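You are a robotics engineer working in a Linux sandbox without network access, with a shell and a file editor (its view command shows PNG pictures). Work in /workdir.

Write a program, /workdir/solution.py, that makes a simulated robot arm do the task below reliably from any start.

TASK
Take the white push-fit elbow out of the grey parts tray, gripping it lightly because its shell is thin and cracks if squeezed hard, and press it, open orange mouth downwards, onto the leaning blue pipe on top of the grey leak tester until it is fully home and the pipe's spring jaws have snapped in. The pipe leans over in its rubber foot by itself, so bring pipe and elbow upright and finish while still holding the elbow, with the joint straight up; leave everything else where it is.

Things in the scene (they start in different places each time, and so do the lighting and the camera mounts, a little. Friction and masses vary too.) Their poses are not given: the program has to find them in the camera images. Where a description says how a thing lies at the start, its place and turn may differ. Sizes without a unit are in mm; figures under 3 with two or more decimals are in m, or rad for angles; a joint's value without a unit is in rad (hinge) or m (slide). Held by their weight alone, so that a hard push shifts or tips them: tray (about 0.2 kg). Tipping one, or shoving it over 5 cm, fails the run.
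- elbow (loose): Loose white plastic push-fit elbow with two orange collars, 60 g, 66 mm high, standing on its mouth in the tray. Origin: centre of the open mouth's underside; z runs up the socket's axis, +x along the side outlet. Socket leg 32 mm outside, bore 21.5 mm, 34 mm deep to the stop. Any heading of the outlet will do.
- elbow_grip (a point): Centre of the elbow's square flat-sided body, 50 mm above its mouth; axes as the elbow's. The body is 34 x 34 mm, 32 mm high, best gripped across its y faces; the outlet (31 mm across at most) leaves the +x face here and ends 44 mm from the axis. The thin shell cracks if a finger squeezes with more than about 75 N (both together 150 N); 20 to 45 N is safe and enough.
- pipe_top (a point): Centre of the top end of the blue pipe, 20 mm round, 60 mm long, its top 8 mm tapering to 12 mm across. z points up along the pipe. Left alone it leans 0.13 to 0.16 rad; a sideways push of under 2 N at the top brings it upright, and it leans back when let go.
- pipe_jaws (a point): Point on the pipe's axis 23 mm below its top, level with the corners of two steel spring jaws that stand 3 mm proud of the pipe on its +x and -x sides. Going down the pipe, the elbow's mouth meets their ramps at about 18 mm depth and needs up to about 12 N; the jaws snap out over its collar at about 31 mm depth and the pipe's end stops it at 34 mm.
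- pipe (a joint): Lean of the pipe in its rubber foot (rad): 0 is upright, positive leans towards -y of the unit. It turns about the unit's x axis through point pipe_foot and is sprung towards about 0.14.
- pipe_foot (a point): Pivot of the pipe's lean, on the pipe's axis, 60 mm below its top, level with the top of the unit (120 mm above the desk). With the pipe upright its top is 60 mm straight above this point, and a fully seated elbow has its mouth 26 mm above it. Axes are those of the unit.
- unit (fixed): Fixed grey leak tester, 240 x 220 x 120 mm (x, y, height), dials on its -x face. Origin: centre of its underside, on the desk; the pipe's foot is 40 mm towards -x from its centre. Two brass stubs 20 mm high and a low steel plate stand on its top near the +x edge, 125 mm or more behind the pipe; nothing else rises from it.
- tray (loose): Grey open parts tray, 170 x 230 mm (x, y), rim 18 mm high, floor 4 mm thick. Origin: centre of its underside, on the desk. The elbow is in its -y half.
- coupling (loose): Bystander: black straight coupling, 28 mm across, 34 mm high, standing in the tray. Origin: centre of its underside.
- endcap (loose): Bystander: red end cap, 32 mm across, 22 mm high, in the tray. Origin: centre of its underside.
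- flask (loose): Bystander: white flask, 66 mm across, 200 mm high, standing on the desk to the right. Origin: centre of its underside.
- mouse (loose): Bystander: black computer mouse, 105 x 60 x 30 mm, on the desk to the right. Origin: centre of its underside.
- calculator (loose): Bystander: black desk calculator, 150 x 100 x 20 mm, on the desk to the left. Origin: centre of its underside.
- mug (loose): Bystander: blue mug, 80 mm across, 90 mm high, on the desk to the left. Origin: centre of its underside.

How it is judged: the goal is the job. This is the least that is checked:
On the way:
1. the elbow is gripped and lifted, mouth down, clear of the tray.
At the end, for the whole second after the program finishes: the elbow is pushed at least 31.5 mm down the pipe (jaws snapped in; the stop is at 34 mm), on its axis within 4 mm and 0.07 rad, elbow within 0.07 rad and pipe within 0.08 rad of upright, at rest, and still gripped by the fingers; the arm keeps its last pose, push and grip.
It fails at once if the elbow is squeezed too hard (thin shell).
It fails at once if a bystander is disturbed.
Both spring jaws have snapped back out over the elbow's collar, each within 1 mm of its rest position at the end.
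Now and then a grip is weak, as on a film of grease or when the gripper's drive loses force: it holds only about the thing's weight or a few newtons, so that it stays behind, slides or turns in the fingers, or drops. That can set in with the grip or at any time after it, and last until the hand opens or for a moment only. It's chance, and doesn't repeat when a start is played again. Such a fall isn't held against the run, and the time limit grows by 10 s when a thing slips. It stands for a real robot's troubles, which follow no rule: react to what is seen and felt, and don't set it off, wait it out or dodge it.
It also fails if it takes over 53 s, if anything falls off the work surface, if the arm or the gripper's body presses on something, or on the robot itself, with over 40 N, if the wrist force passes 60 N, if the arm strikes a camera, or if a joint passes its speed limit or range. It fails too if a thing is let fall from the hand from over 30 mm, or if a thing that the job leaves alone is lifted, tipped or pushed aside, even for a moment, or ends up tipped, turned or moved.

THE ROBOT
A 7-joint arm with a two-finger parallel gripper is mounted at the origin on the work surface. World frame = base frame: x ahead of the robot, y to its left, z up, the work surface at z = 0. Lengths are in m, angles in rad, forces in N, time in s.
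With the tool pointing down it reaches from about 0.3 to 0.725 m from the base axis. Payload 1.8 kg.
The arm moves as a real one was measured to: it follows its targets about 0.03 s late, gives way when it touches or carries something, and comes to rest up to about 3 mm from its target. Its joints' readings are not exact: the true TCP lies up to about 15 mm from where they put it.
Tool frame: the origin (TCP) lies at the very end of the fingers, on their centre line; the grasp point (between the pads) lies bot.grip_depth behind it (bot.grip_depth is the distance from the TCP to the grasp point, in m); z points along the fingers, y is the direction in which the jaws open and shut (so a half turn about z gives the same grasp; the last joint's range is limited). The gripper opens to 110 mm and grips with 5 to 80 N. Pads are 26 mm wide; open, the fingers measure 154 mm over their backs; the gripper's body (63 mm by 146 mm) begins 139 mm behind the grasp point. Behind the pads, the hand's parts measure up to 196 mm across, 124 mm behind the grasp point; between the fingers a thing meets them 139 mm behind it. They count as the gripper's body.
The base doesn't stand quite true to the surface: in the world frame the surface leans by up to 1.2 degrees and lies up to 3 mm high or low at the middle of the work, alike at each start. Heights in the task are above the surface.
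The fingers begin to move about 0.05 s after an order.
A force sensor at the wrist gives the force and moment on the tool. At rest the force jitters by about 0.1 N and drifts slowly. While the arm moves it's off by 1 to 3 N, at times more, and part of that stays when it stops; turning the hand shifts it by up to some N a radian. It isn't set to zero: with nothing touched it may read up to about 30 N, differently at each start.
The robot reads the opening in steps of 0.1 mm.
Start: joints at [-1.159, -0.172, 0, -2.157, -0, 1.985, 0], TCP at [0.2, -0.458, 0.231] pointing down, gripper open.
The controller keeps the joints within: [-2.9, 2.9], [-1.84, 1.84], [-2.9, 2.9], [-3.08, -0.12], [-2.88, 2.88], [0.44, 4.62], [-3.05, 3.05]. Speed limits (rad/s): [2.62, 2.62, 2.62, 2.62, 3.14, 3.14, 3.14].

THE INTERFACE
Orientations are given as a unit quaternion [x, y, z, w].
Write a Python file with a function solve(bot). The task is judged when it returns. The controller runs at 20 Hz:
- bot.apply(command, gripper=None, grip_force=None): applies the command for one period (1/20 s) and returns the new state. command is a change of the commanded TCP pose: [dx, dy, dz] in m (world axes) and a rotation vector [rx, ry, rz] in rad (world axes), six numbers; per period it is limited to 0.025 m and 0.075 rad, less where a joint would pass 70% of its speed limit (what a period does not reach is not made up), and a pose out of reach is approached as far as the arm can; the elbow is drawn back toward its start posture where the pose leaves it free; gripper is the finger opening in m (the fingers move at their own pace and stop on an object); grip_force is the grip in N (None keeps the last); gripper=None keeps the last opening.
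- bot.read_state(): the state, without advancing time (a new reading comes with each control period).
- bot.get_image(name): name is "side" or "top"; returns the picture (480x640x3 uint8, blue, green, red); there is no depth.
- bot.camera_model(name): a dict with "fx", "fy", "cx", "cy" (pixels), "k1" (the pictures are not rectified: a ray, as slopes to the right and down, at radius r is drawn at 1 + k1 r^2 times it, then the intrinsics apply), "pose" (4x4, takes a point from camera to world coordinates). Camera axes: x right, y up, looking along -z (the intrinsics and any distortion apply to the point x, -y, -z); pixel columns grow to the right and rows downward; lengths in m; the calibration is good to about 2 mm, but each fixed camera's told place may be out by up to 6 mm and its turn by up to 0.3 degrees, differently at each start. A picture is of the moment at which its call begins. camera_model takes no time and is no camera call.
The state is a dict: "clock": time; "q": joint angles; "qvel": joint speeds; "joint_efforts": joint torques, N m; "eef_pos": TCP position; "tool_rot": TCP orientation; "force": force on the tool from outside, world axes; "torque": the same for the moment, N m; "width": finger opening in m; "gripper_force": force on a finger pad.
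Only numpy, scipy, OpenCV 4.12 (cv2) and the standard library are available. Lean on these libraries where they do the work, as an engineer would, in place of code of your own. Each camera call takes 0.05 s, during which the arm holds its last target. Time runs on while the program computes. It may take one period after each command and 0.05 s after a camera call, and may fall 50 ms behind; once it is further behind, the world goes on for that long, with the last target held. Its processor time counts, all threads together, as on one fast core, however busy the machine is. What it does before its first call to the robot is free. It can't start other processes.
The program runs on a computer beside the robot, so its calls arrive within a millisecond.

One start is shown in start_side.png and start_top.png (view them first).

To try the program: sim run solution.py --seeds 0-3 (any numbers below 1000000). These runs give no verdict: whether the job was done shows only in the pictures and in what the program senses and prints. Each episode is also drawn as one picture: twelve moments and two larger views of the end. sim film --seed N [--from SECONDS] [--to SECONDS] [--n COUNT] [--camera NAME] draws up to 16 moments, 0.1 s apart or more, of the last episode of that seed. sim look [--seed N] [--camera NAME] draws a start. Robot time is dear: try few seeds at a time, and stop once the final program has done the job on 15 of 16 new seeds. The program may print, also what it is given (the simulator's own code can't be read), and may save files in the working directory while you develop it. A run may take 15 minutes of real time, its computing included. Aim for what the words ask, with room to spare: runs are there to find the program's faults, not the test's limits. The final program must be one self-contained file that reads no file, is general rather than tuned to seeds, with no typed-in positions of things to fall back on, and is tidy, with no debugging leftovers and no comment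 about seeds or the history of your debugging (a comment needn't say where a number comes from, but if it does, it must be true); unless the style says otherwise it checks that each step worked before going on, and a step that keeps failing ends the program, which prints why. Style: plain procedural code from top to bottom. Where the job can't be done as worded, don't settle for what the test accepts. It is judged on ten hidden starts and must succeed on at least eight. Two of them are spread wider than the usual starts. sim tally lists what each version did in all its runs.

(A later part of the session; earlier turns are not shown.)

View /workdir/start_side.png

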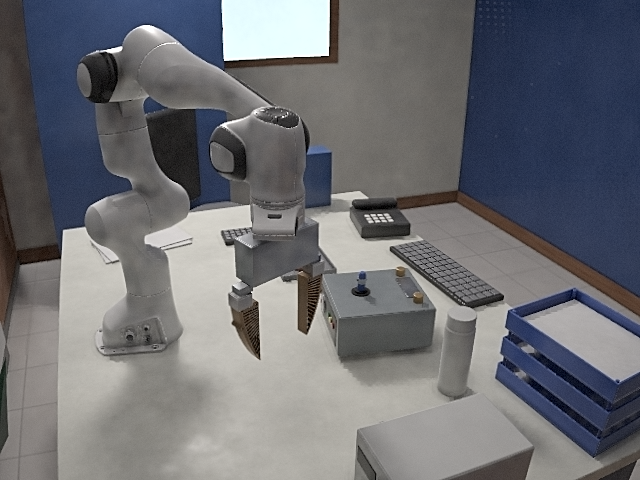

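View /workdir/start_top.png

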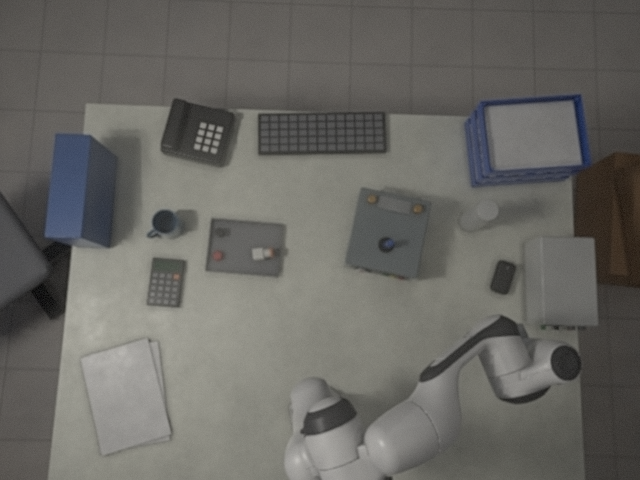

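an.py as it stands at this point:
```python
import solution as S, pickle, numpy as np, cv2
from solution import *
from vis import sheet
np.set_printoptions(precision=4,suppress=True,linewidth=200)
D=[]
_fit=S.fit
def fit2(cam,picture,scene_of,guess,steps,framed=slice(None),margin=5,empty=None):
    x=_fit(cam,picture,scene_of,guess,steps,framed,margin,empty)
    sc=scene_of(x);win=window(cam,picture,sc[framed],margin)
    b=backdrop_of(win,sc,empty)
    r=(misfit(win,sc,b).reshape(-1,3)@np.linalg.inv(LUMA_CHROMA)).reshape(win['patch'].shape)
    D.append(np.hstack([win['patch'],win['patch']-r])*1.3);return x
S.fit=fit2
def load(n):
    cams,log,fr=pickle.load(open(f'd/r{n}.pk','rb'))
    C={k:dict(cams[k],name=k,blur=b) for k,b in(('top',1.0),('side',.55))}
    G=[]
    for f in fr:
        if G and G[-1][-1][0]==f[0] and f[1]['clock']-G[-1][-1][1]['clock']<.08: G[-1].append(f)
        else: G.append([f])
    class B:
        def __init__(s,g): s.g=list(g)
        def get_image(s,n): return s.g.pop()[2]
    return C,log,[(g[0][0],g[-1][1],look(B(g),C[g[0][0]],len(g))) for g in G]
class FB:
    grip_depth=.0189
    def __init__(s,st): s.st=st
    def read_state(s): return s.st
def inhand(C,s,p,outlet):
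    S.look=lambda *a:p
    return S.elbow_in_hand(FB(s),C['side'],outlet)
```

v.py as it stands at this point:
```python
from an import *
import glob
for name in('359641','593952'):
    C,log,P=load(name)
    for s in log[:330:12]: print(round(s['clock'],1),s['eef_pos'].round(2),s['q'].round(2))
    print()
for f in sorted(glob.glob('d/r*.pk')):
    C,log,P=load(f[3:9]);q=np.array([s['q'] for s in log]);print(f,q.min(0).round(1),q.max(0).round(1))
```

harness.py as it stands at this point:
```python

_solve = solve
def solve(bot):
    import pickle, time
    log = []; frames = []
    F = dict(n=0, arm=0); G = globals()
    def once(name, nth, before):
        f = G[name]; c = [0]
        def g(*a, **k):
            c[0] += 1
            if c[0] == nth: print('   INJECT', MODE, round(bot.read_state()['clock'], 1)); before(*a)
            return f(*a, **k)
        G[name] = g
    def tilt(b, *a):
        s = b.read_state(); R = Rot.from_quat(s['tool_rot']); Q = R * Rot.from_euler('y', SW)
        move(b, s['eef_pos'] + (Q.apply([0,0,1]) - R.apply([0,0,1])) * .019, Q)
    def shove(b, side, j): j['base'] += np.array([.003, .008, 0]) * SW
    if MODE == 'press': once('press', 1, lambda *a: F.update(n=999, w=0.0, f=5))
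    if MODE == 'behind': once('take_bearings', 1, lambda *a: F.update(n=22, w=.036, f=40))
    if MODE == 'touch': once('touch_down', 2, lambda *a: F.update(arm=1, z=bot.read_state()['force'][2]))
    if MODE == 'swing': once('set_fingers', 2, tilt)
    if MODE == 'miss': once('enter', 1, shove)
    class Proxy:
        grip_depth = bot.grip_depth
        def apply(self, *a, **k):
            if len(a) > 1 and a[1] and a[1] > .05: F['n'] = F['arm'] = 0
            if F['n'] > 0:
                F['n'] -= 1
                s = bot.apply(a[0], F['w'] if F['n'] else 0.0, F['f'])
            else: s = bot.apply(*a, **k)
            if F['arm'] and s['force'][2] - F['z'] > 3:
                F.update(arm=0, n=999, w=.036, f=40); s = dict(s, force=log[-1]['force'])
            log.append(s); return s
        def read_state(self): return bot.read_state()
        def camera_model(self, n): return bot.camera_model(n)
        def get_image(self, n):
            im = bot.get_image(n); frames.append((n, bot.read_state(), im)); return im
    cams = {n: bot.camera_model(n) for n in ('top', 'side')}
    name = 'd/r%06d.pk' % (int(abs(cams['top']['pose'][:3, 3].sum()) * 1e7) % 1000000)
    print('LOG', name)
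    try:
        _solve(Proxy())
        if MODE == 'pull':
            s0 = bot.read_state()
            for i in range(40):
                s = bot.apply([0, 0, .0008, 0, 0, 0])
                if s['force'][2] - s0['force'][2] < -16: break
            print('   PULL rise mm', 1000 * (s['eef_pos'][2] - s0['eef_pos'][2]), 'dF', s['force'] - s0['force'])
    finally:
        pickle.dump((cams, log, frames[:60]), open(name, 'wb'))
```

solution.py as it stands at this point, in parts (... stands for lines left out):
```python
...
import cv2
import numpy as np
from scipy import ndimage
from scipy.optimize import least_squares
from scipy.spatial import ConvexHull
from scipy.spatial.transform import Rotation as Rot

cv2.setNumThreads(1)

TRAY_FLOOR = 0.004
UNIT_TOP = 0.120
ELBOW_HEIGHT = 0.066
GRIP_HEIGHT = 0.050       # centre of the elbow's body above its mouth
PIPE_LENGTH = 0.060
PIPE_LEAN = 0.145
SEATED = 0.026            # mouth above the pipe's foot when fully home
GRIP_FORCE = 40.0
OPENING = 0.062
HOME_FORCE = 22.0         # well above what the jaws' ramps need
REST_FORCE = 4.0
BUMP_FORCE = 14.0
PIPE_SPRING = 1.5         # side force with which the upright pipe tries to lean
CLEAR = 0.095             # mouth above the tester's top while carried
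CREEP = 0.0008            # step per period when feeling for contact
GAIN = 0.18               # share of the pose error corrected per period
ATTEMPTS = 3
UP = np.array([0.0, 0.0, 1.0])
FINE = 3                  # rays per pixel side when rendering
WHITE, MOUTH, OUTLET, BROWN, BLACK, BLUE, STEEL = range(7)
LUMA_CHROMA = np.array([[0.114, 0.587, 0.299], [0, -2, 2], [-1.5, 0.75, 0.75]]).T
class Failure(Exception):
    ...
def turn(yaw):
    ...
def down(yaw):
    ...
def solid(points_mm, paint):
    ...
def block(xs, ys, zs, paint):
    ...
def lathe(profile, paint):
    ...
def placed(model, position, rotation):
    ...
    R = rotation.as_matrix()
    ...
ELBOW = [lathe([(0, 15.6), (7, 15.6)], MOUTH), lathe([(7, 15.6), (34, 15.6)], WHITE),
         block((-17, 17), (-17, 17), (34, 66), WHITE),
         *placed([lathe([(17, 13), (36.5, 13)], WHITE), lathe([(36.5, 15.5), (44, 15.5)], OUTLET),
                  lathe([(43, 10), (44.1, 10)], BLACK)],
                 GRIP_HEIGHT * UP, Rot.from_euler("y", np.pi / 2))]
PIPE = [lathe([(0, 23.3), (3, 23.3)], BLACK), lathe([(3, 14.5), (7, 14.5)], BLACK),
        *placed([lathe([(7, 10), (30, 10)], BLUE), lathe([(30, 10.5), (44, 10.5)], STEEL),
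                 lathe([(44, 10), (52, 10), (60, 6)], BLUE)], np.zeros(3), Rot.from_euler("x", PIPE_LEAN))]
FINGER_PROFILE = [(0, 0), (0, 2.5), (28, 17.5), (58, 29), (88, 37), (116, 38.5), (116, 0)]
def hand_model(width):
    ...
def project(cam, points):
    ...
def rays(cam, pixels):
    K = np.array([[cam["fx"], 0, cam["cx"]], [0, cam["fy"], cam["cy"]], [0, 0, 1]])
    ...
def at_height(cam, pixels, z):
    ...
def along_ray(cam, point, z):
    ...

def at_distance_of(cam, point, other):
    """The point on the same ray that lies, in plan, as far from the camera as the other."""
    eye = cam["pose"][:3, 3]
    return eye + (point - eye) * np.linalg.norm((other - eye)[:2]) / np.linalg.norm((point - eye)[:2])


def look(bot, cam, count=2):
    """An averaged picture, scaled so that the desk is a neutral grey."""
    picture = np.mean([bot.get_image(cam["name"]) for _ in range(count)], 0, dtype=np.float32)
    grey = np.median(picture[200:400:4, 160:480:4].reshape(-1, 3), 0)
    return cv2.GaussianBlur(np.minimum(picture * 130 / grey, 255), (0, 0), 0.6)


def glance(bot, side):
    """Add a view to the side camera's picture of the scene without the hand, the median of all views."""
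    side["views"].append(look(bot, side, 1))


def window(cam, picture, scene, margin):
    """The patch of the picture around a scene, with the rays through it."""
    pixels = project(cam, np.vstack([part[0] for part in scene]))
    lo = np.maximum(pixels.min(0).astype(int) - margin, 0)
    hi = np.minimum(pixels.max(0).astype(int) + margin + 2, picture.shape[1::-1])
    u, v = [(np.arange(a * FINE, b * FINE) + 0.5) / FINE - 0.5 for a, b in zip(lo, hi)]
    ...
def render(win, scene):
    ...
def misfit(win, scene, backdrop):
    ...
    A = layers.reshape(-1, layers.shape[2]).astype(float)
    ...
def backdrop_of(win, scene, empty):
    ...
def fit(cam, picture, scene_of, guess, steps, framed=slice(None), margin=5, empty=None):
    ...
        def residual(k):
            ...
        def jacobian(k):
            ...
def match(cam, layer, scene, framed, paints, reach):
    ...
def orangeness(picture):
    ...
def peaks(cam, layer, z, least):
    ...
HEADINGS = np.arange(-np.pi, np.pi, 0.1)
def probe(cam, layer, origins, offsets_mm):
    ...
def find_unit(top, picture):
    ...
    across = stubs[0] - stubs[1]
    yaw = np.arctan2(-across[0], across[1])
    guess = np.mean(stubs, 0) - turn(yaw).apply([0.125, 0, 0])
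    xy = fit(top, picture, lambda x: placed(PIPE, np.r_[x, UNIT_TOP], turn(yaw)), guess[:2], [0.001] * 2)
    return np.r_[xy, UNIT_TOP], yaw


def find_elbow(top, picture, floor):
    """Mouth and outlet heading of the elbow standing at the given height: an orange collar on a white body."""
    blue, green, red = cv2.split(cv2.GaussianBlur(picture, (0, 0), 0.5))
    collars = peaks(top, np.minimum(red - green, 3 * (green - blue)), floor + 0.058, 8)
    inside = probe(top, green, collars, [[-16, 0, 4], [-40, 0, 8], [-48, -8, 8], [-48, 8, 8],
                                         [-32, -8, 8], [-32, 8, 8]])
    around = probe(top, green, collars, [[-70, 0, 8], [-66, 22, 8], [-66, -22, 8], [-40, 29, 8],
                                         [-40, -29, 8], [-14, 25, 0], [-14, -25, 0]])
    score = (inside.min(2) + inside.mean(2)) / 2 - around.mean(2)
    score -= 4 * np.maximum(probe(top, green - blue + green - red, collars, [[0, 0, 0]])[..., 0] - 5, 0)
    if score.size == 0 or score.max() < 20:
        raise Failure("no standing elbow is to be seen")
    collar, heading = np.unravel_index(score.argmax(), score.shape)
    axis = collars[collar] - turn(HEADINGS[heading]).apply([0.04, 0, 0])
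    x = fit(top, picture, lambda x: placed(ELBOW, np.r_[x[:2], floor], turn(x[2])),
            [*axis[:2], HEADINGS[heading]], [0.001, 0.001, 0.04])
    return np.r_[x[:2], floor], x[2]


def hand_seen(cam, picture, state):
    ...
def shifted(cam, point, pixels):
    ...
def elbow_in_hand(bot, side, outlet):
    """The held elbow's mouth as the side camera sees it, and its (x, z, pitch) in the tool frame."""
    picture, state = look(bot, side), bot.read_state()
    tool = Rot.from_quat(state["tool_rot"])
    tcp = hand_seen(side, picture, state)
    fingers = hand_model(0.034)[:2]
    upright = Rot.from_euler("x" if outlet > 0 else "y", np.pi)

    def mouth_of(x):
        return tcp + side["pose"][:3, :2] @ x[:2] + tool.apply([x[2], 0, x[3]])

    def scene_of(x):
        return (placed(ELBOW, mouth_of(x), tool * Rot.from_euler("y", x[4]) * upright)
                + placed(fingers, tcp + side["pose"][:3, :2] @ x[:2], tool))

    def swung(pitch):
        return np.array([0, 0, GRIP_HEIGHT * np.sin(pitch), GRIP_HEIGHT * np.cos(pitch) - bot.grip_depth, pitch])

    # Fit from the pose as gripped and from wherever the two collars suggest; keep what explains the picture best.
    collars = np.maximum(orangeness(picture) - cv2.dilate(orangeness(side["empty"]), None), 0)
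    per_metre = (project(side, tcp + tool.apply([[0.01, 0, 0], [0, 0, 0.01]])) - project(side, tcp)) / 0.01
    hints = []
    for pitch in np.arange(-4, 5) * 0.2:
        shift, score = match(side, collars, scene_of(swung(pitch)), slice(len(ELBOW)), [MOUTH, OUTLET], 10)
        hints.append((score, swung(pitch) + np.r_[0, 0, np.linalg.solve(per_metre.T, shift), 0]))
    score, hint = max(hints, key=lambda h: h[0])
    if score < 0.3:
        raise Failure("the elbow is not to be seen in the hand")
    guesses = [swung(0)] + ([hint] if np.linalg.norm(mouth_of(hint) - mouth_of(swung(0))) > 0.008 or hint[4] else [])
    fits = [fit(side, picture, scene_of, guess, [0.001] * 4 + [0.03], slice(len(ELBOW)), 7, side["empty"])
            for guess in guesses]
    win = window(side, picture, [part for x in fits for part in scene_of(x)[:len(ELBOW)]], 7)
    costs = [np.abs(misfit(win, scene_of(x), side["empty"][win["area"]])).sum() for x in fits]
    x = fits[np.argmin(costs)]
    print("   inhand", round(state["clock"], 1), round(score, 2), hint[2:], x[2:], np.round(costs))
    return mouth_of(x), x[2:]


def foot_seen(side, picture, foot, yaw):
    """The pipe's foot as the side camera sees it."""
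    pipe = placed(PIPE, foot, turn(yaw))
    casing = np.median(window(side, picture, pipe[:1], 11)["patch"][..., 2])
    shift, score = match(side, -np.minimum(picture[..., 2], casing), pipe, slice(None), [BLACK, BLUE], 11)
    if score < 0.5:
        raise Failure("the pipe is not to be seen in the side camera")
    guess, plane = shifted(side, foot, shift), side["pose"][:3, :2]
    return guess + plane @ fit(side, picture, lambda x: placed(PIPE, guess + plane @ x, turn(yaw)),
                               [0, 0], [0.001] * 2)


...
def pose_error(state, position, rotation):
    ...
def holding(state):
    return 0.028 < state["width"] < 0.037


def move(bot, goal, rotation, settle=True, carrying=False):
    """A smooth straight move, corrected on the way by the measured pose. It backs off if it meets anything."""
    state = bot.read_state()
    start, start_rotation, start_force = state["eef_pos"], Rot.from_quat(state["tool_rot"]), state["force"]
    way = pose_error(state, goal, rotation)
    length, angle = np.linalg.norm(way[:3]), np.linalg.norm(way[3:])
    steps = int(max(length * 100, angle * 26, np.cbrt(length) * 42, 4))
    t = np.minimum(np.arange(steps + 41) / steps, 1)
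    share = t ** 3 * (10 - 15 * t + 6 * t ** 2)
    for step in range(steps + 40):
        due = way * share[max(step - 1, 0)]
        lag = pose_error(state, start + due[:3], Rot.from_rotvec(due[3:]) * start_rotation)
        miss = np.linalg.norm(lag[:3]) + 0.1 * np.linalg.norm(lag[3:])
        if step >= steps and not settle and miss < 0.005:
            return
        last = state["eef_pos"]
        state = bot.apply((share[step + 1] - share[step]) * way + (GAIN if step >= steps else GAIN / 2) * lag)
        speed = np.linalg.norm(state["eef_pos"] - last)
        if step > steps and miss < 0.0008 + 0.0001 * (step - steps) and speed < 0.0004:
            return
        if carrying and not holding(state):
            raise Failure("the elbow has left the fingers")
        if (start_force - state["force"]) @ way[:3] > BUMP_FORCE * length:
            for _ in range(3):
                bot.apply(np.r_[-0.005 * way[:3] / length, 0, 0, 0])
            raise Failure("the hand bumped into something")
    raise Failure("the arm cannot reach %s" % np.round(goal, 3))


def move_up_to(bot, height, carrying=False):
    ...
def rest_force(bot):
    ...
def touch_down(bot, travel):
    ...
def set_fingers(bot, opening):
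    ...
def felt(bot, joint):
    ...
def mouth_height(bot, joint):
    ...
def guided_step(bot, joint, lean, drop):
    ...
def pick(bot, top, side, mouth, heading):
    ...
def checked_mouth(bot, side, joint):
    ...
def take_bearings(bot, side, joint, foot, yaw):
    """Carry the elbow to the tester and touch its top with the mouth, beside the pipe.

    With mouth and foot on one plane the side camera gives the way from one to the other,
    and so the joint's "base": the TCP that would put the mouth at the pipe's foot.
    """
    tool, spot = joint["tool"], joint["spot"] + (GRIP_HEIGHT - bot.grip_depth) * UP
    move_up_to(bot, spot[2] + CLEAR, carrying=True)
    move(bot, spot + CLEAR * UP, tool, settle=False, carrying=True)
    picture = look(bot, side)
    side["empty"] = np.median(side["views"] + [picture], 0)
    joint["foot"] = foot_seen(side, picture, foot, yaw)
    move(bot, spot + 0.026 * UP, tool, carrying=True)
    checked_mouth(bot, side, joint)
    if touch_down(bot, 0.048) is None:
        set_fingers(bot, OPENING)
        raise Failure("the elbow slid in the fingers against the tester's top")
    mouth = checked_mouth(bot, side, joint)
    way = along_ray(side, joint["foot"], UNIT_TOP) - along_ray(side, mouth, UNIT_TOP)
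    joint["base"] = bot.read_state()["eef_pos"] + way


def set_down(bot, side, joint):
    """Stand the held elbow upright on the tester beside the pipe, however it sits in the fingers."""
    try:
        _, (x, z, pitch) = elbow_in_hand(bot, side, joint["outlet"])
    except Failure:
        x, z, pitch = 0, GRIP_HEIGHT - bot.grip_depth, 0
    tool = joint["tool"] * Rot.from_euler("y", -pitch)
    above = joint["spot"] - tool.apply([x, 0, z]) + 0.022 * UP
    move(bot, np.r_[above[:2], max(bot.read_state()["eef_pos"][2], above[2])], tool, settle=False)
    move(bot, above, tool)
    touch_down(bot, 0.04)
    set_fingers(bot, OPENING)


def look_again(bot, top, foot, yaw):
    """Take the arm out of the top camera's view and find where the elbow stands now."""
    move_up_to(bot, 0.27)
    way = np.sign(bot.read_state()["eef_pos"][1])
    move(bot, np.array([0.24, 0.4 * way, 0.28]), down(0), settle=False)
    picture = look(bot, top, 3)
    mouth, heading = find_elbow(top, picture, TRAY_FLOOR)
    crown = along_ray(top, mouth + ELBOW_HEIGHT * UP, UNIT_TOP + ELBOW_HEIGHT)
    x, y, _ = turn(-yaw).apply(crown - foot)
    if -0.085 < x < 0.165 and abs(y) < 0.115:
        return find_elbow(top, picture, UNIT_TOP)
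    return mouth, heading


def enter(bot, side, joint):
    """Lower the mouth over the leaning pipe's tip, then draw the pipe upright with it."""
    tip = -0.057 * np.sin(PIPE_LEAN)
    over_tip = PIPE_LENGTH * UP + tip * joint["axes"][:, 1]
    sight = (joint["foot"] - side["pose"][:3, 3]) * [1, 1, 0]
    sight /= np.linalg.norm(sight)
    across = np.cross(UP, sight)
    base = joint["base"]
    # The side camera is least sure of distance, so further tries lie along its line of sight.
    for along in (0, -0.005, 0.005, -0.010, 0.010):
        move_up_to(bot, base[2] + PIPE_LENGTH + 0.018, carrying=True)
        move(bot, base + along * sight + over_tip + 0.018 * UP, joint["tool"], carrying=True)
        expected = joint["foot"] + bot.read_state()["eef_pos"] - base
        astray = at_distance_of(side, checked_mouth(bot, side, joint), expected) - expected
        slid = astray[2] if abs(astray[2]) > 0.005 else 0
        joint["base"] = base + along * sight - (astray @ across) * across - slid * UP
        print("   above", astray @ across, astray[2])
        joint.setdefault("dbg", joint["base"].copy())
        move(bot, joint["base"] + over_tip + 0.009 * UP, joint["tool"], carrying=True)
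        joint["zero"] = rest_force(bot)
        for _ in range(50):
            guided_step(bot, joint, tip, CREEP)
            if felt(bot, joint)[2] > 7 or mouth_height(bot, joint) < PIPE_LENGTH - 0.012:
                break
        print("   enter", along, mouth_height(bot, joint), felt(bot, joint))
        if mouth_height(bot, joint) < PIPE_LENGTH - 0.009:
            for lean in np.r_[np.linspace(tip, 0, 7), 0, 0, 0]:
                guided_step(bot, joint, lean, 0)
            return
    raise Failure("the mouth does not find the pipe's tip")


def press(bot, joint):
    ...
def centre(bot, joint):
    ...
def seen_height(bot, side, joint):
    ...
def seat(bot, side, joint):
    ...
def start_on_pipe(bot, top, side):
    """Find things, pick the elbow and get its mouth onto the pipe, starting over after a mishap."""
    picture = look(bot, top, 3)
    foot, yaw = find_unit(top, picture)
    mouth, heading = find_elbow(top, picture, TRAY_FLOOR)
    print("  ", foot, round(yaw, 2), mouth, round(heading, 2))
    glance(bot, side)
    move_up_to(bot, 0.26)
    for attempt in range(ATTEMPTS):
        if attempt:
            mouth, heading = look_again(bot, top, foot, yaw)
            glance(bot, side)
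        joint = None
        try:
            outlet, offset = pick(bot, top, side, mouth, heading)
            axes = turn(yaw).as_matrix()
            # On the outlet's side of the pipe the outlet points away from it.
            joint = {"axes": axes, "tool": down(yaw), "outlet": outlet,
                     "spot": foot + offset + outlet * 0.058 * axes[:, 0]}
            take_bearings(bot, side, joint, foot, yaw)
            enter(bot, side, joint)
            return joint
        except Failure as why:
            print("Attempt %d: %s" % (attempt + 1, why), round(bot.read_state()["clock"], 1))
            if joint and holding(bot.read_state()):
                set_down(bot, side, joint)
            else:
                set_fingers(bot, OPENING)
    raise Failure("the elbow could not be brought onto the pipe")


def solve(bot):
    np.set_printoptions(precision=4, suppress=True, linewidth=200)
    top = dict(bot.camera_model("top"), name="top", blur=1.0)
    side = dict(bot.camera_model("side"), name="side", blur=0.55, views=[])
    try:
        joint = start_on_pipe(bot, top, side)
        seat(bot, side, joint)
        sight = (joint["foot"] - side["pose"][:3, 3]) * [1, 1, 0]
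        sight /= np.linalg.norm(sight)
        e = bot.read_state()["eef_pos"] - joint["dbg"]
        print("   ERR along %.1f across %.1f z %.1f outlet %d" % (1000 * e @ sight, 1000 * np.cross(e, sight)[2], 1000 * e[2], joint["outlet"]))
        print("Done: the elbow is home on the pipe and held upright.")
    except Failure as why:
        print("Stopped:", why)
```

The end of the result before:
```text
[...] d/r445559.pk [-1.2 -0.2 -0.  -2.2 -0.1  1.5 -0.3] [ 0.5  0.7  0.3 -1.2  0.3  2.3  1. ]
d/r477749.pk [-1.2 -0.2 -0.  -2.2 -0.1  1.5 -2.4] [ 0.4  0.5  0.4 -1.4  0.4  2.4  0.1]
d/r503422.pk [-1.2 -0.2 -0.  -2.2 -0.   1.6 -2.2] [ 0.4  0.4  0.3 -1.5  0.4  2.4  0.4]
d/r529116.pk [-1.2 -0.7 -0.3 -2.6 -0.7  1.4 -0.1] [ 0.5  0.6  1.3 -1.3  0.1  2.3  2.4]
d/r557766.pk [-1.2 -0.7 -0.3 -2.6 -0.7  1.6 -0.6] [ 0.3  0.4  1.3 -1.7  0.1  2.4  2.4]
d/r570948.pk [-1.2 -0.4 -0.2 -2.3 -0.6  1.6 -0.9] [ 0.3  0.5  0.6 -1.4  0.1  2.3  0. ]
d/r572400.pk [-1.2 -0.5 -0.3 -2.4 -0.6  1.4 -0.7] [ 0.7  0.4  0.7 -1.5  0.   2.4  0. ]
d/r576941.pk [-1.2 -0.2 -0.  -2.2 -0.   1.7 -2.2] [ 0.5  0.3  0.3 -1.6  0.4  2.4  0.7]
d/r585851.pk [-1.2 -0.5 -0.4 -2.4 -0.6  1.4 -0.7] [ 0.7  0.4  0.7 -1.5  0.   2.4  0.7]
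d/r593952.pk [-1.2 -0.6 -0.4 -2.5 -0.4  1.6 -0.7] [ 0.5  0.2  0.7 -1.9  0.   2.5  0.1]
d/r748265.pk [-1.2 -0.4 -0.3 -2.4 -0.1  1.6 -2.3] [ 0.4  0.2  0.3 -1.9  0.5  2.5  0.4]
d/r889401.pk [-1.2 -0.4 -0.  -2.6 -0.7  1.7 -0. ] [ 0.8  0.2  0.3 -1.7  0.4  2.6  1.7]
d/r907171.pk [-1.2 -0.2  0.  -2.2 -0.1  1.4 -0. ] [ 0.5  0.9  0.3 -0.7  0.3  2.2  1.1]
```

```bash
cd /workdir; cat > v.py <<'E'
from an import *
import io,contextlib
for name,o in(('261060',1),('445559',1),('387735',1),('288053',-1),('748265',1),('907171',1),('557766',-1)):
    C,log,P=load(name);print(name)
    sv=[p for p in P if p[0]=='side'];k=4 if name!='748265' else 7
    C['side']['empty']=np.median([p[2] for p in sv[:k]],0);c=C['side']
    for n,s,p in sv[k:]:
        n0=len(D)
        with contextlib.redirect_stdout(io.StringIO()): m,x=inhand(C,s,p,o)
        del D[n0+1:]
        print('  mouth',(project(c,m)-project(c,s['eef_pos']-[0,0,.031])).round(2),'hand',(project(c,hand_seen(c,p,s))-project(c,s['eef_pos'])).round(1),x,s['q'][:3].round(2))
sheet(D,4)
E
python3 v.py
```

View /workdir/z0.png

```text
261060
  mouth [-1.18  0.65] hand [-0.2 -1. ] [-0.0016  0.034  -0.0068] [0.17 0.28 0.2 ]
  mouth [-0.42  0.59] hand [-0.4 -1. ] [0.0009 0.0363 0.013 ] [0.26 0.29 0.11]
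  mouth [-1.97  0.27] hand [-0.2 -0.8] [-0.0053  0.032  -0.0512] [0.34 0.08 0.07]
  mouth [-1.69  0.56] hand [-0.2 -0.8] [-0.0041  0.0344 -0.0043] [0.41 0.14 0.  ]
445559
  mouth [1.28 1.79] hand [0.2 1. ] [0.0038 0.0308 0.0112] [0.25 0.12 0.16]
  mouth [0.85 1.58] hand [0.2 0.8] [ 0.0025  0.0313 -0.0117] [0.32 0.14 0.09]
  mouth [1.4  1.77] hand [0.2 0.8] [0.0044 0.0311 0.0119] [ 0.4  -0.08  0.07]
  mouth [1.33 1.55] hand [0.2 0.4] [0.0041 0.032  0.0206] [ 0.44 -0.09  0.02]
  mouth [1.67 1.78] hand [0.2 0.6] [0.0052 0.0321 0.0264] [ 0.46 -0.07  0.01]
  mouth [ 1.71 -0.2 ] hand [-0.   0.6] [0.0057 0.0239 0.033 ] [ 0.48 -0.01  0.01]
  mouth [1.47 2.29] hand [0.2 0.8] [ 0.0048  0.0342 -0.0007] [ 0.49 -0.02  0.  ]
387735
  mouth [-2.92  2.36] hand [-2.2  1.6] [ 0.0021  0.0317 -0.0265] [0.17 0.1  0.18]
  mouth [-3.31  2.54] hand [-2.4  1.6] [ 0.0014  0.0317 -0.0359] [0.25 0.12 0.1 ]
  mouth [-2.64  2.27] hand [-2.8  1.4] [ 0.0022  0.0324 -0.0124] [ 0.32 -0.11  0.07]
  mouth [-2.94  2.15] hand [-2.8  1.4] [ 0.0018  0.0313 -0.0247] [ 0.42 -0.05  0.01]
288053
  mouth [-1.96  0.66] hand [-1.2 -0.8] [-0.0019  0.0313  0.0094] [-0.55 -0.27  0.15]
  mouth [-2.99  0.98] hand [-1.4 -0.8] [-0.0043  0.0314 -0.035 ] [-0.48 -0.25  0.09]
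  mouth [-1.88  1.21] hand [-0.8  0. ] [-0.0016  0.0316 -0.0061] [-0.44 -0.12  0.05]
  mouth [-1.88  1.22] hand [-1.  -0.4] [-0.0015  0.0317  0.0024] [-0.39 -0.09  0.  ]
748265
  mouth [2.07 4.1 ] hand [1.4 2.2] [0.0055 0.0328 0.0547] [0.17 0.1  0.17]
  mouth [1.63 4.09] hand [1.4 2.2] [0.0031 0.0327 0.0138] [0.24 0.12 0.1 ]
  mouth [1.17 3.74] hand [1.  1.8] [ 0.0018  0.0319 -0.007 ] [ 0.3  -0.13  0.06]
  mouth [1.71 3.79] hand [0.8 1.8] [0.003  0.0327 0.0287] [ 0.37 -0.07  0.  ]
907171
  mouth [-1.14  2.25] hand [-1.   1.6] [0.0019 0.0317 0.0108] [0.28 0.14 0.15]
  mouth [-1.69  2.62] hand [-1.   1.8] [ 0.0003  0.0349 -0.0412] [0.35 0.16 0.08]
  mouth [-1.12  1.99] hand [-0.8  1.4] [ 0.0024  0.0318 -0.0141] [ 0.42 -0.06  0.06]
  mouth [-1.14  2.07] hand [-1.   1.6] [ 0.0024  0.0316 -0.002 ] [ 0.49 -0.01  0.01]
557766
  mouth [0.42 5.23] hand [-0.4  2.8] [ 0.0018  0.033  -0.0134] [-0.18 -0.22 -0.23]
  mouth [0.09 5.36] hand [-0.4  2.6] [ 0.0005  0.0339 -0.0265] [-0.28 -0.19 -0.14]
  mouth [0.62 5.77] hand [-0.2  3.2] [ 0.0014  0.0366 -0.02  ] [-0.31 -0.09 -0.06]
  mouth [0.66 5.52] hand [-0.2  3. ] [ 0.0015  0.0346 -0.0209] [-0.36 -0.07 -0.  ]
```

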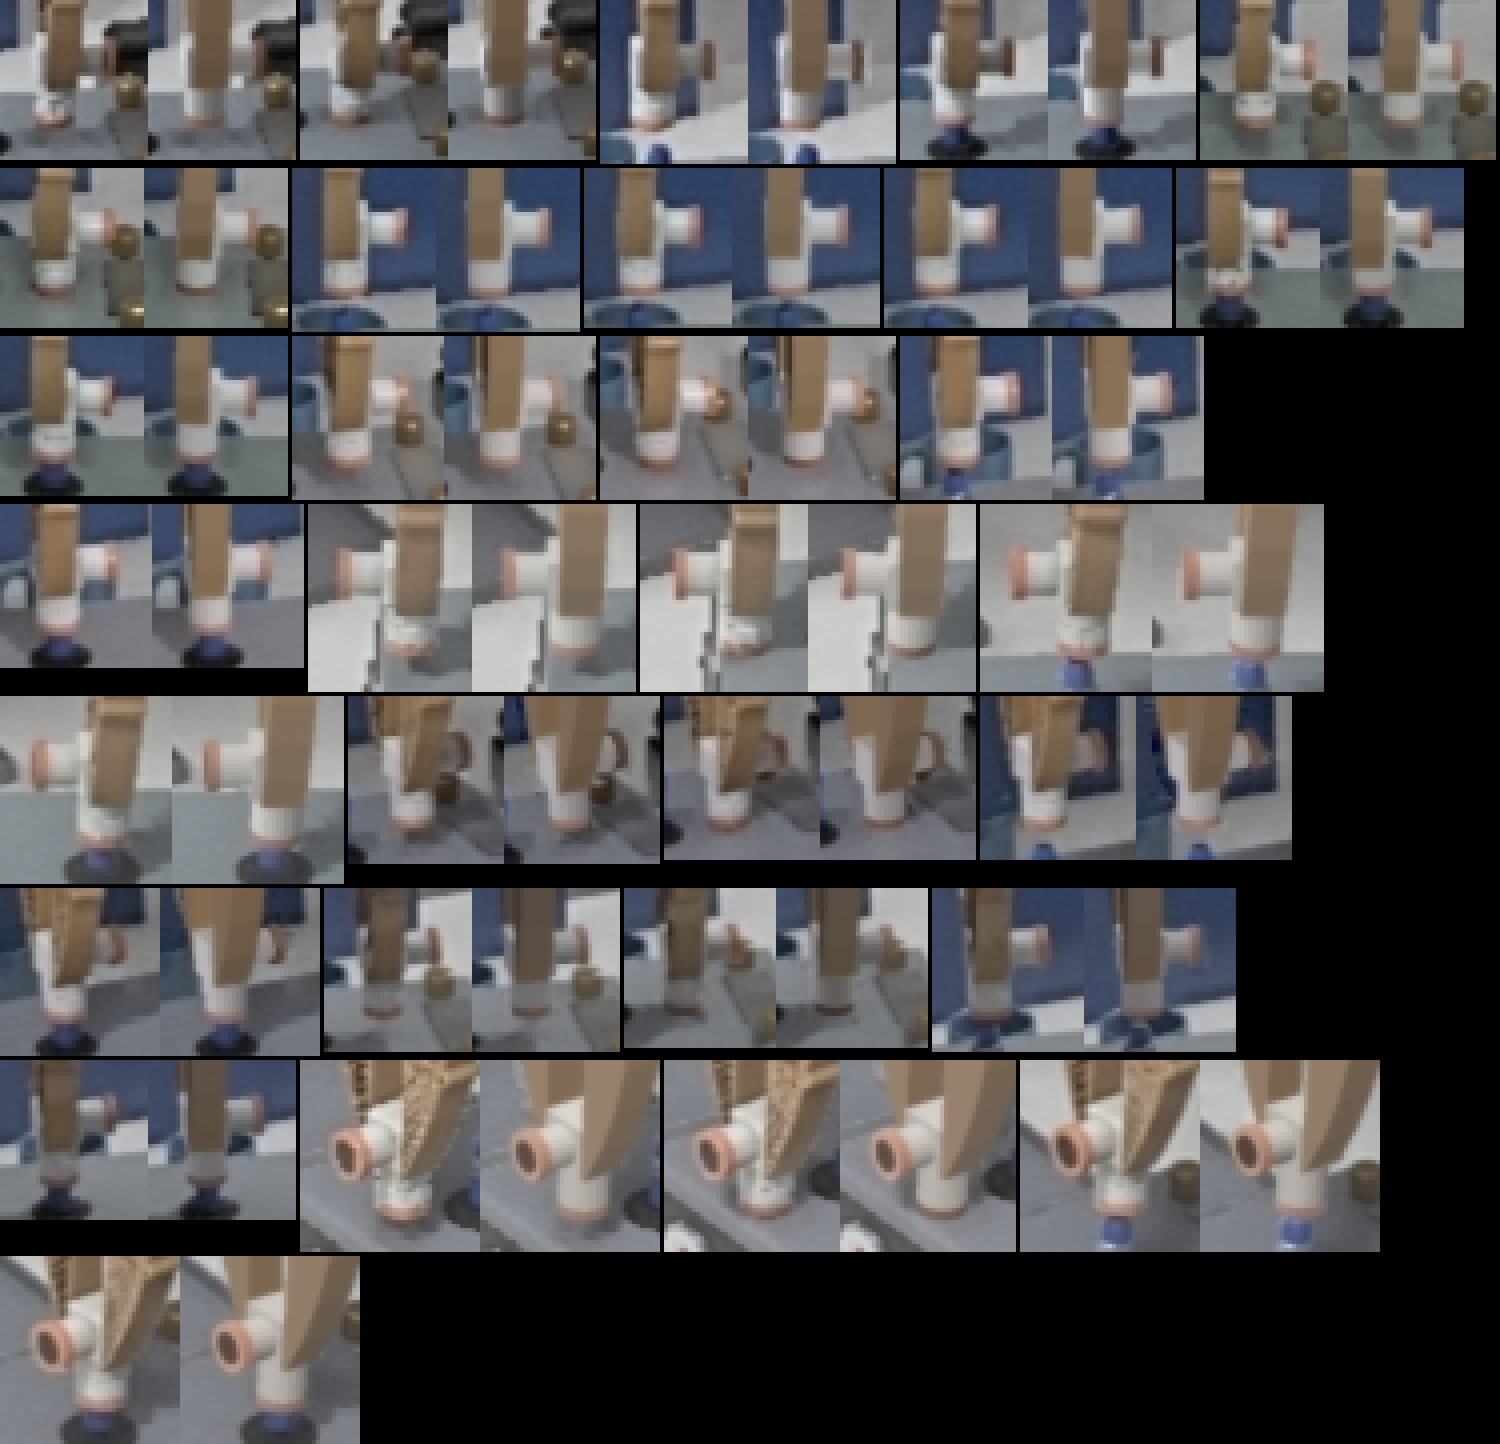

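```bash
cd /workdir; python3 - <<'E'
import re
s=open('solution.py').read()
def R(a,b,n=1):
    global s
    assert a in s,a
    s=s.replace(a,b)
s=re.sub(r'\n *print\("  .*','',s)
R('        joint.setdefault("dbg", joint["base"].copy())\n','')
a=s.index('        sight = (joint["foot"] - side["pose"][:3, 3]) * [1, 1, 0]\n        sight /= np.linalg.norm(sight)\n        e =');b=s.index('        print("Done')
s=s[:a]+s[b:]
R('    np.set_printoptions(precision=4, suppress=True, linewidth=200)\n','')
R(', round(bot.read_state()["clock"], 1))',')')
R("OPENING = 0.062","OPENING = 0.058")
R('0.028 < state["width"] < 0.037','0.028 < state["width"] < 0.0355')
R("if score < 0.3:","if score < 0.5:")
R("TRAY_FLOOR = 0.004\n","SURFACE_SLOPE = np.array([0.02, -0.01, 0])   # the desk's fixed lean against the base, measured by touch\nTRAY_FLOOR = 0.004\n")
R("SEATED = 0.026 ","ON_JAWS = 0.042           # mouth above the pipe's foot when it rests on the jaws' ramps\nSEATED = 0.026 ")
R('''def glance(bot, side):
    """Add a view to the side camera's picture of the scene without the hand, the median of all views."""
    side["views"].append(look(bot, side, 1))
''','''def glance(bot, side):
    """A side view. The median of these, with the hand somewhere else in each, shows the scene empty."""
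    side["views"] = side["views"][-4:] + [look(bot, side)]
    side["empty"] = np.median(side["views"], 0)
    return side["views"][-1]
''')
R('''    picture = look(bot, side)
    side["empty"] = np.median(side["views"] + [picture], 0)
    joint["foot"] = foot_seen(side, picture, foot, yaw)
    move(bot, spot + 0.026 * UP, tool, carrying=True)
''','''    picture, state = glance(bot, side), bot.read_state()
    joint["foot"] = foot_seen(side, picture, foot, yaw)
    across = sight_axes(side, foot)[1]
    seen = hand_seen(side, picture, state) - joint["foot"]
    joint["spot"] -= ((seen - state["eef_pos"] + joint["spot"] - joint["beside"]) @ across) * across
    move(bot, joint["spot"] + (hang + 0.026) * UP, tool, carrying=True)
''')
R('''    tool, spot = joint["tool"], joint["spot"] + (GRIP_HEIGHT - bot.grip_depth) * UP
    move_up_to(bot, spot[2] + CLEAR, carrying=True)
    move(bot, spot + CLEAR * UP, tool, settle=False, carrying=True)
''','''    tool, hang = joint["tool"], GRIP_HEIGHT - bot.grip_depth
    move_up_to(bot, UNIT_TOP + hang + CLEAR, carrying=True)
    move(bot, joint["spot"] + (hang + CLEAR) * UP, tool, settle=False, carrying=True)
''')
R('''    seen = hand_seen(side, picture, state) - joint["foot"]
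    joint["spot"] -= ((seen - state["eef_pos"] + joint["spot"] - joint["beside"]) @ across) * across
''','''    seen_spot = joint["spot"] + hand_seen(side, picture, state) - state["eef_pos"]
    joint["spot"] -= ((seen_spot - joint["foot"] - joint["beside"]) @ across) * across
''')
R('''along_ray(side, joint["foot"], UNIT_TOP) - along_ray(side, mouth, UNIT_TOP)''','''along_ray(side, joint["foot"], UNIT_TOP) - along_ray(side, mouth, UNIT_TOP + joint["beside"] @ SURFACE_SLOPE)''')
R('''            joint = {"axes": axes, "tool": down(yaw), "outlet": outlet,
                     "spot": foot + offset + outlet * 0.058 * axes[:, 0]}
''','''            beside = outlet * 0.055 * axes[:, 0]
            joint = {"axes": axes, "tool": down(yaw), "outlet": outlet,
                     "beside": beside, "spot": foot + offset + beside}
''')
R("# On the outlet's side of the pipe the outlet points away from it.","# The elbow is put down on that side of the pipe where its outlet points away from it.")
R('''    sight = (joint["foot"] - side["pose"][:3, 3]) * [1, 1, 0]
    sight /= np.linalg.norm(sight)
    across = np.cross(UP, sight)
''','''    sight, across = sight_axes(side, joint["foot"])
''')
R('''def look(bot''','''def sight_axes(cam, point):
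    """Level unit vectors along and across the camera's line of sight to a point."""
    sight = (point - cam["pose"][:3, 3]) * [1, 1, 0]
    sight /= np.linalg.norm(sight)
    return sight, np.cross(UP, sight)


def look(bot''')
R('''    move(bot, np.r_[above[:2], max(bot.read_state()["eef_pos"][2], above[2])], tool, settle=False)
    move(bot, above, tool)
    touch_down(bot, 0.04)
    set_fingers(bot, OPENING)
''','''    if np.linalg.norm((bot.read_state()["eef_pos"] - joint["spot"])[:2]) > 0.03:
        move_up_to(bot, above[2] + PIPE_LENGTH)
        move(bot, above + PIPE_LENGTH * UP, tool, settle=False)
    if holding(bot.read_state()):
        move(bot, above, tool)
        touch_down(bot, 0.04)
''')
R('''                set_down(bot, side, joint)
            else:
                set_fingers(bot, OPENING)
''','''                set_down(bot, side, joint)
            set_fingers(bot, OPENING)
''')
R('''    way = np.sign(bot.read_state()["eef_pos"][1])
    move(bot, np.array([0.24, 0.4 * way, 0.28]), down(0), settle=False)
''','''    move(bot, np.array([0.24, np.copysign(0.4, bot.read_state()["eef_pos"][1]), 0.28]), down(0), settle=False)
''')
R('''    if -0.085 < x < 0.165''','''    if np.hypot(x, y) < 0.03:
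        return find_elbow(top, picture, UNIT_TOP + ON_JAWS)
    if -0.085 < x < 0.165''')
R("around.mean(2)\n","np.sort(around, 2)[..., :4].mean(2)\n")
R("    score -= 4 * np.maximum(probe(top, green - blue + green - red, collars, [[0, 0, 0]])[..., 0] - 5, 0)\n",
  "    brassy = probe(top, 2 * green - blue - red, collars, [[0, 0, 0]])[..., 0]\n    score -= 6 * np.maximum(brassy, 0)\n")
R("np.cbrt(length) * 42","np.cbrt(length + 0.3 * angle) * 42")
open('solution.py','w').write(s)
E
cat > v.py <<'E'
from an import *
import glob
src=open('solution.py').read().replace('    if score.size == 0 or score.max() < 20:','    o=np.argsort(-score.max(1))[:3];print(score.max(1)[o].round(),brassy[o,0].round(),end=" ")\n    if 0:')
G={};exec(src,G)
C,log,P=load('889401');print(G['find_elbow'](C['top'],P[-1][2],.12))
class B:
    def get_image(s,n): return s.im
for k in range(2,26):
    b=B();b.im=cv2.imread(f'L/top{k}.png');p=look(b,C['top'],1);print(k,G['find_elbow'](C['top'],p,.004)[0],G['find_unit'](C['top'],p)[0])
E
python3 v.py
python3 - <<'E'
h=open('/workdir/harness.py').read()
h=h.replace("F.update(n=22, w=.036, f=40)","F.update(n=22, w=.035, f=40)").replace("n=999, w=.036, f=40); s","n=999, w=.035, f=40); s")
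h=h.replace("            log.append(s); return s","            if F['n'] > 500 and F['w'] and MODE == 'touch': s = dict(s, force=log[-1]['force'])\n            log.append(s); return s")
h=h.replace("    class Proxy:","""    if MODE == 'onpipe': once('rest_force', 3, lambda *a: F.update(n=8, w=.035, f=40))
    def trace(name, show):
        f = G[name]
        def g(*a, **k):
            r = f(*a, **k); print('  ', round(bot.read_state()['clock'], 1), name, show(r, *a)); return r
        G[name] = g
    np.set_printoptions(precision=4, suppress=True, linewidth=200); B = {}
    trace('find_elbow', lambda r, *a: r)
    trace('elbow_in_hand', lambda r, *a: r[1])
    trace('take_bearings', lambda r, b, s, j, *a: B.update(b=j['base'].copy()) or '')
    trace('press', lambda r, b, j: (r, round(1000 * mouth_height(b, j), 1), felt(b, j).round(1),
          'along', round(1000 * (j['base'] - B['b']) @ sight_axes(cams['side'], j['foot'])[0], 1), j['outlet']))
    trace('seen_height', lambda r, *a: round(1000 * r, 1))
    class Proxy:""").replace("        pickle.dump((cams, log, frames[:60])","        g = [s['gripper_force'] for s in log if .028 < s['width'] < .0355]; print('   weak periods', sum(x < 35 for x in g))\n        pickle.dump((cams, log, frames[:60])")
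open('/workdir/harness.py','w').write(h)
E
```

```text
[  5. -76. -94.] [-16.  18.  21.] (array([0.3918, 0.4891, 0.12  ]), np.float64(-0.2569523089532276))
[ 77.   9. -53.] [-14. -18.   9.] 2 [0.5653 0.2682 0.004 ] [ 0.4738 -0.1858  0.12  ]
[ 77.  12. -64.] [-14. -22.  13.] 3 [ 0.5639 -0.2234  0.004 ] [0.4782 0.1976 0.12  ]
[ 53.   5. -79.] [ -9. -17.  13.] 4 [0.5838 0.069  0.004 ] [ 0.5201 -0.1918  0.12  ]
[ 76.   7. -63.] [-18. -24.  11.] 5 [ 0.5938 -0.2681  0.004 ] [0.459  0.2293 0.12  ]
[ 59.  18. -32.] [-12. -16.   6.] 6 [0.4985 0.2888 0.004 ] [ 0.4869 -0.1926  0.12  ]
[ 80.   8. -97.] [-14. -16.  19.] 7 [ 0.6596 -0.2245  0.004 ] [0.4828 0.2446 0.12  ]
[ 59.   5. -39.] [-13. -15.   9.] 8 [0.5523 0.1811 0.004 ] [ 0.4751 -0.1631  0.12  ]
[ 75.  11. -50.] [-15. -23.  11.] 9 [ 0.6146 -0.1949  0.004 ] [0.5052 0.2478 0.12  ]
[ 72.   8. -59.] [-16. -21.  10.] 10 [0.6365 0.1661 0.004 ] [ 0.5443 -0.1916  0.12  ]
[ 52.   8. -50.] [-13. -20.   8.] 11 [0.4955 0.2022 0.004 ] [ 0.4651 -0.1926  0.12  ]
[107.   7. -19.] [-16. -20.   5.] 12 [ 0.4801 -0.1518  0.004 ] [0.4829 0.2253 0.12  ]
[ 71.  15. -59.] [-12. -15.  13.] 13 [ 0.5556 -0.1657  0.004 ] [0.4605 0.2611 0.12  ]
[ 80.   9. -79.] [-12. -17.  15.] 14 [ 0.4989 -0.302   0.004 ] [0.5289 0.2264 0.12  ]
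[ 68.   7. -56.] [-13. -17.  15.] 15 [0.5138 0.2253 0.004 ] [ 0.5195 -0.1765  0.12  ]
[103.  11. -72.] [-18. -26.  14.] 16 [ 0.4451 -0.1792  0.004 ] [0.488  0.1833 0.12  ]
[ 67.  16. -44.] [-13. -18.   8.] 17 [0.4442 0.2378 0.004 ] [ 0.5219 -0.2299  0.12  ]
[ 70.  11. -59.] [-15. -19.  11.] 18 [ 0.4442 -0.2863  0.004 ] [0.563  0.2278 0.12  ]
[ 102.    7. -102.] [-14. -16.  18.] 19 [ 0.5825 -0.2033  0.004 ] [0.4713 0.2659 0.12  ]
[ 65.   4. -17.] [-15. -15.   4.] 20 [ 0.4695 -0.1279  0.004 ] [0.4955 0.2082 0.12  ]
[ 63.  20. -43.] [-13. -17.   8.] 21 [0.4493 0.4072 0.004 ] [ 0.5109 -0.1601  0.12  ]
[ 77.   5. -72.] [-15. -17.  18.] 22 [ 0.449  -0.1583  0.004 ] [0.4904 0.2436 0.12  ]
[  74.    7. -100.] [-17. -20.  24.] 23 [0.4541 0.3504 0.004 ] [ 0.5223 -0.1756  0.12  ]
[ 75.  15. -55.] [-12. -16.  13.] 24 [ 0.4012 -0.1638  0.004 ] [0.5003 0.2119 0.12  ]
[  67.    8. -130.] [-10. -18.  25.] 25 [0.5143 0.2203 0.004 ] [ 0.4921 -0.2162  0.12  ]
```

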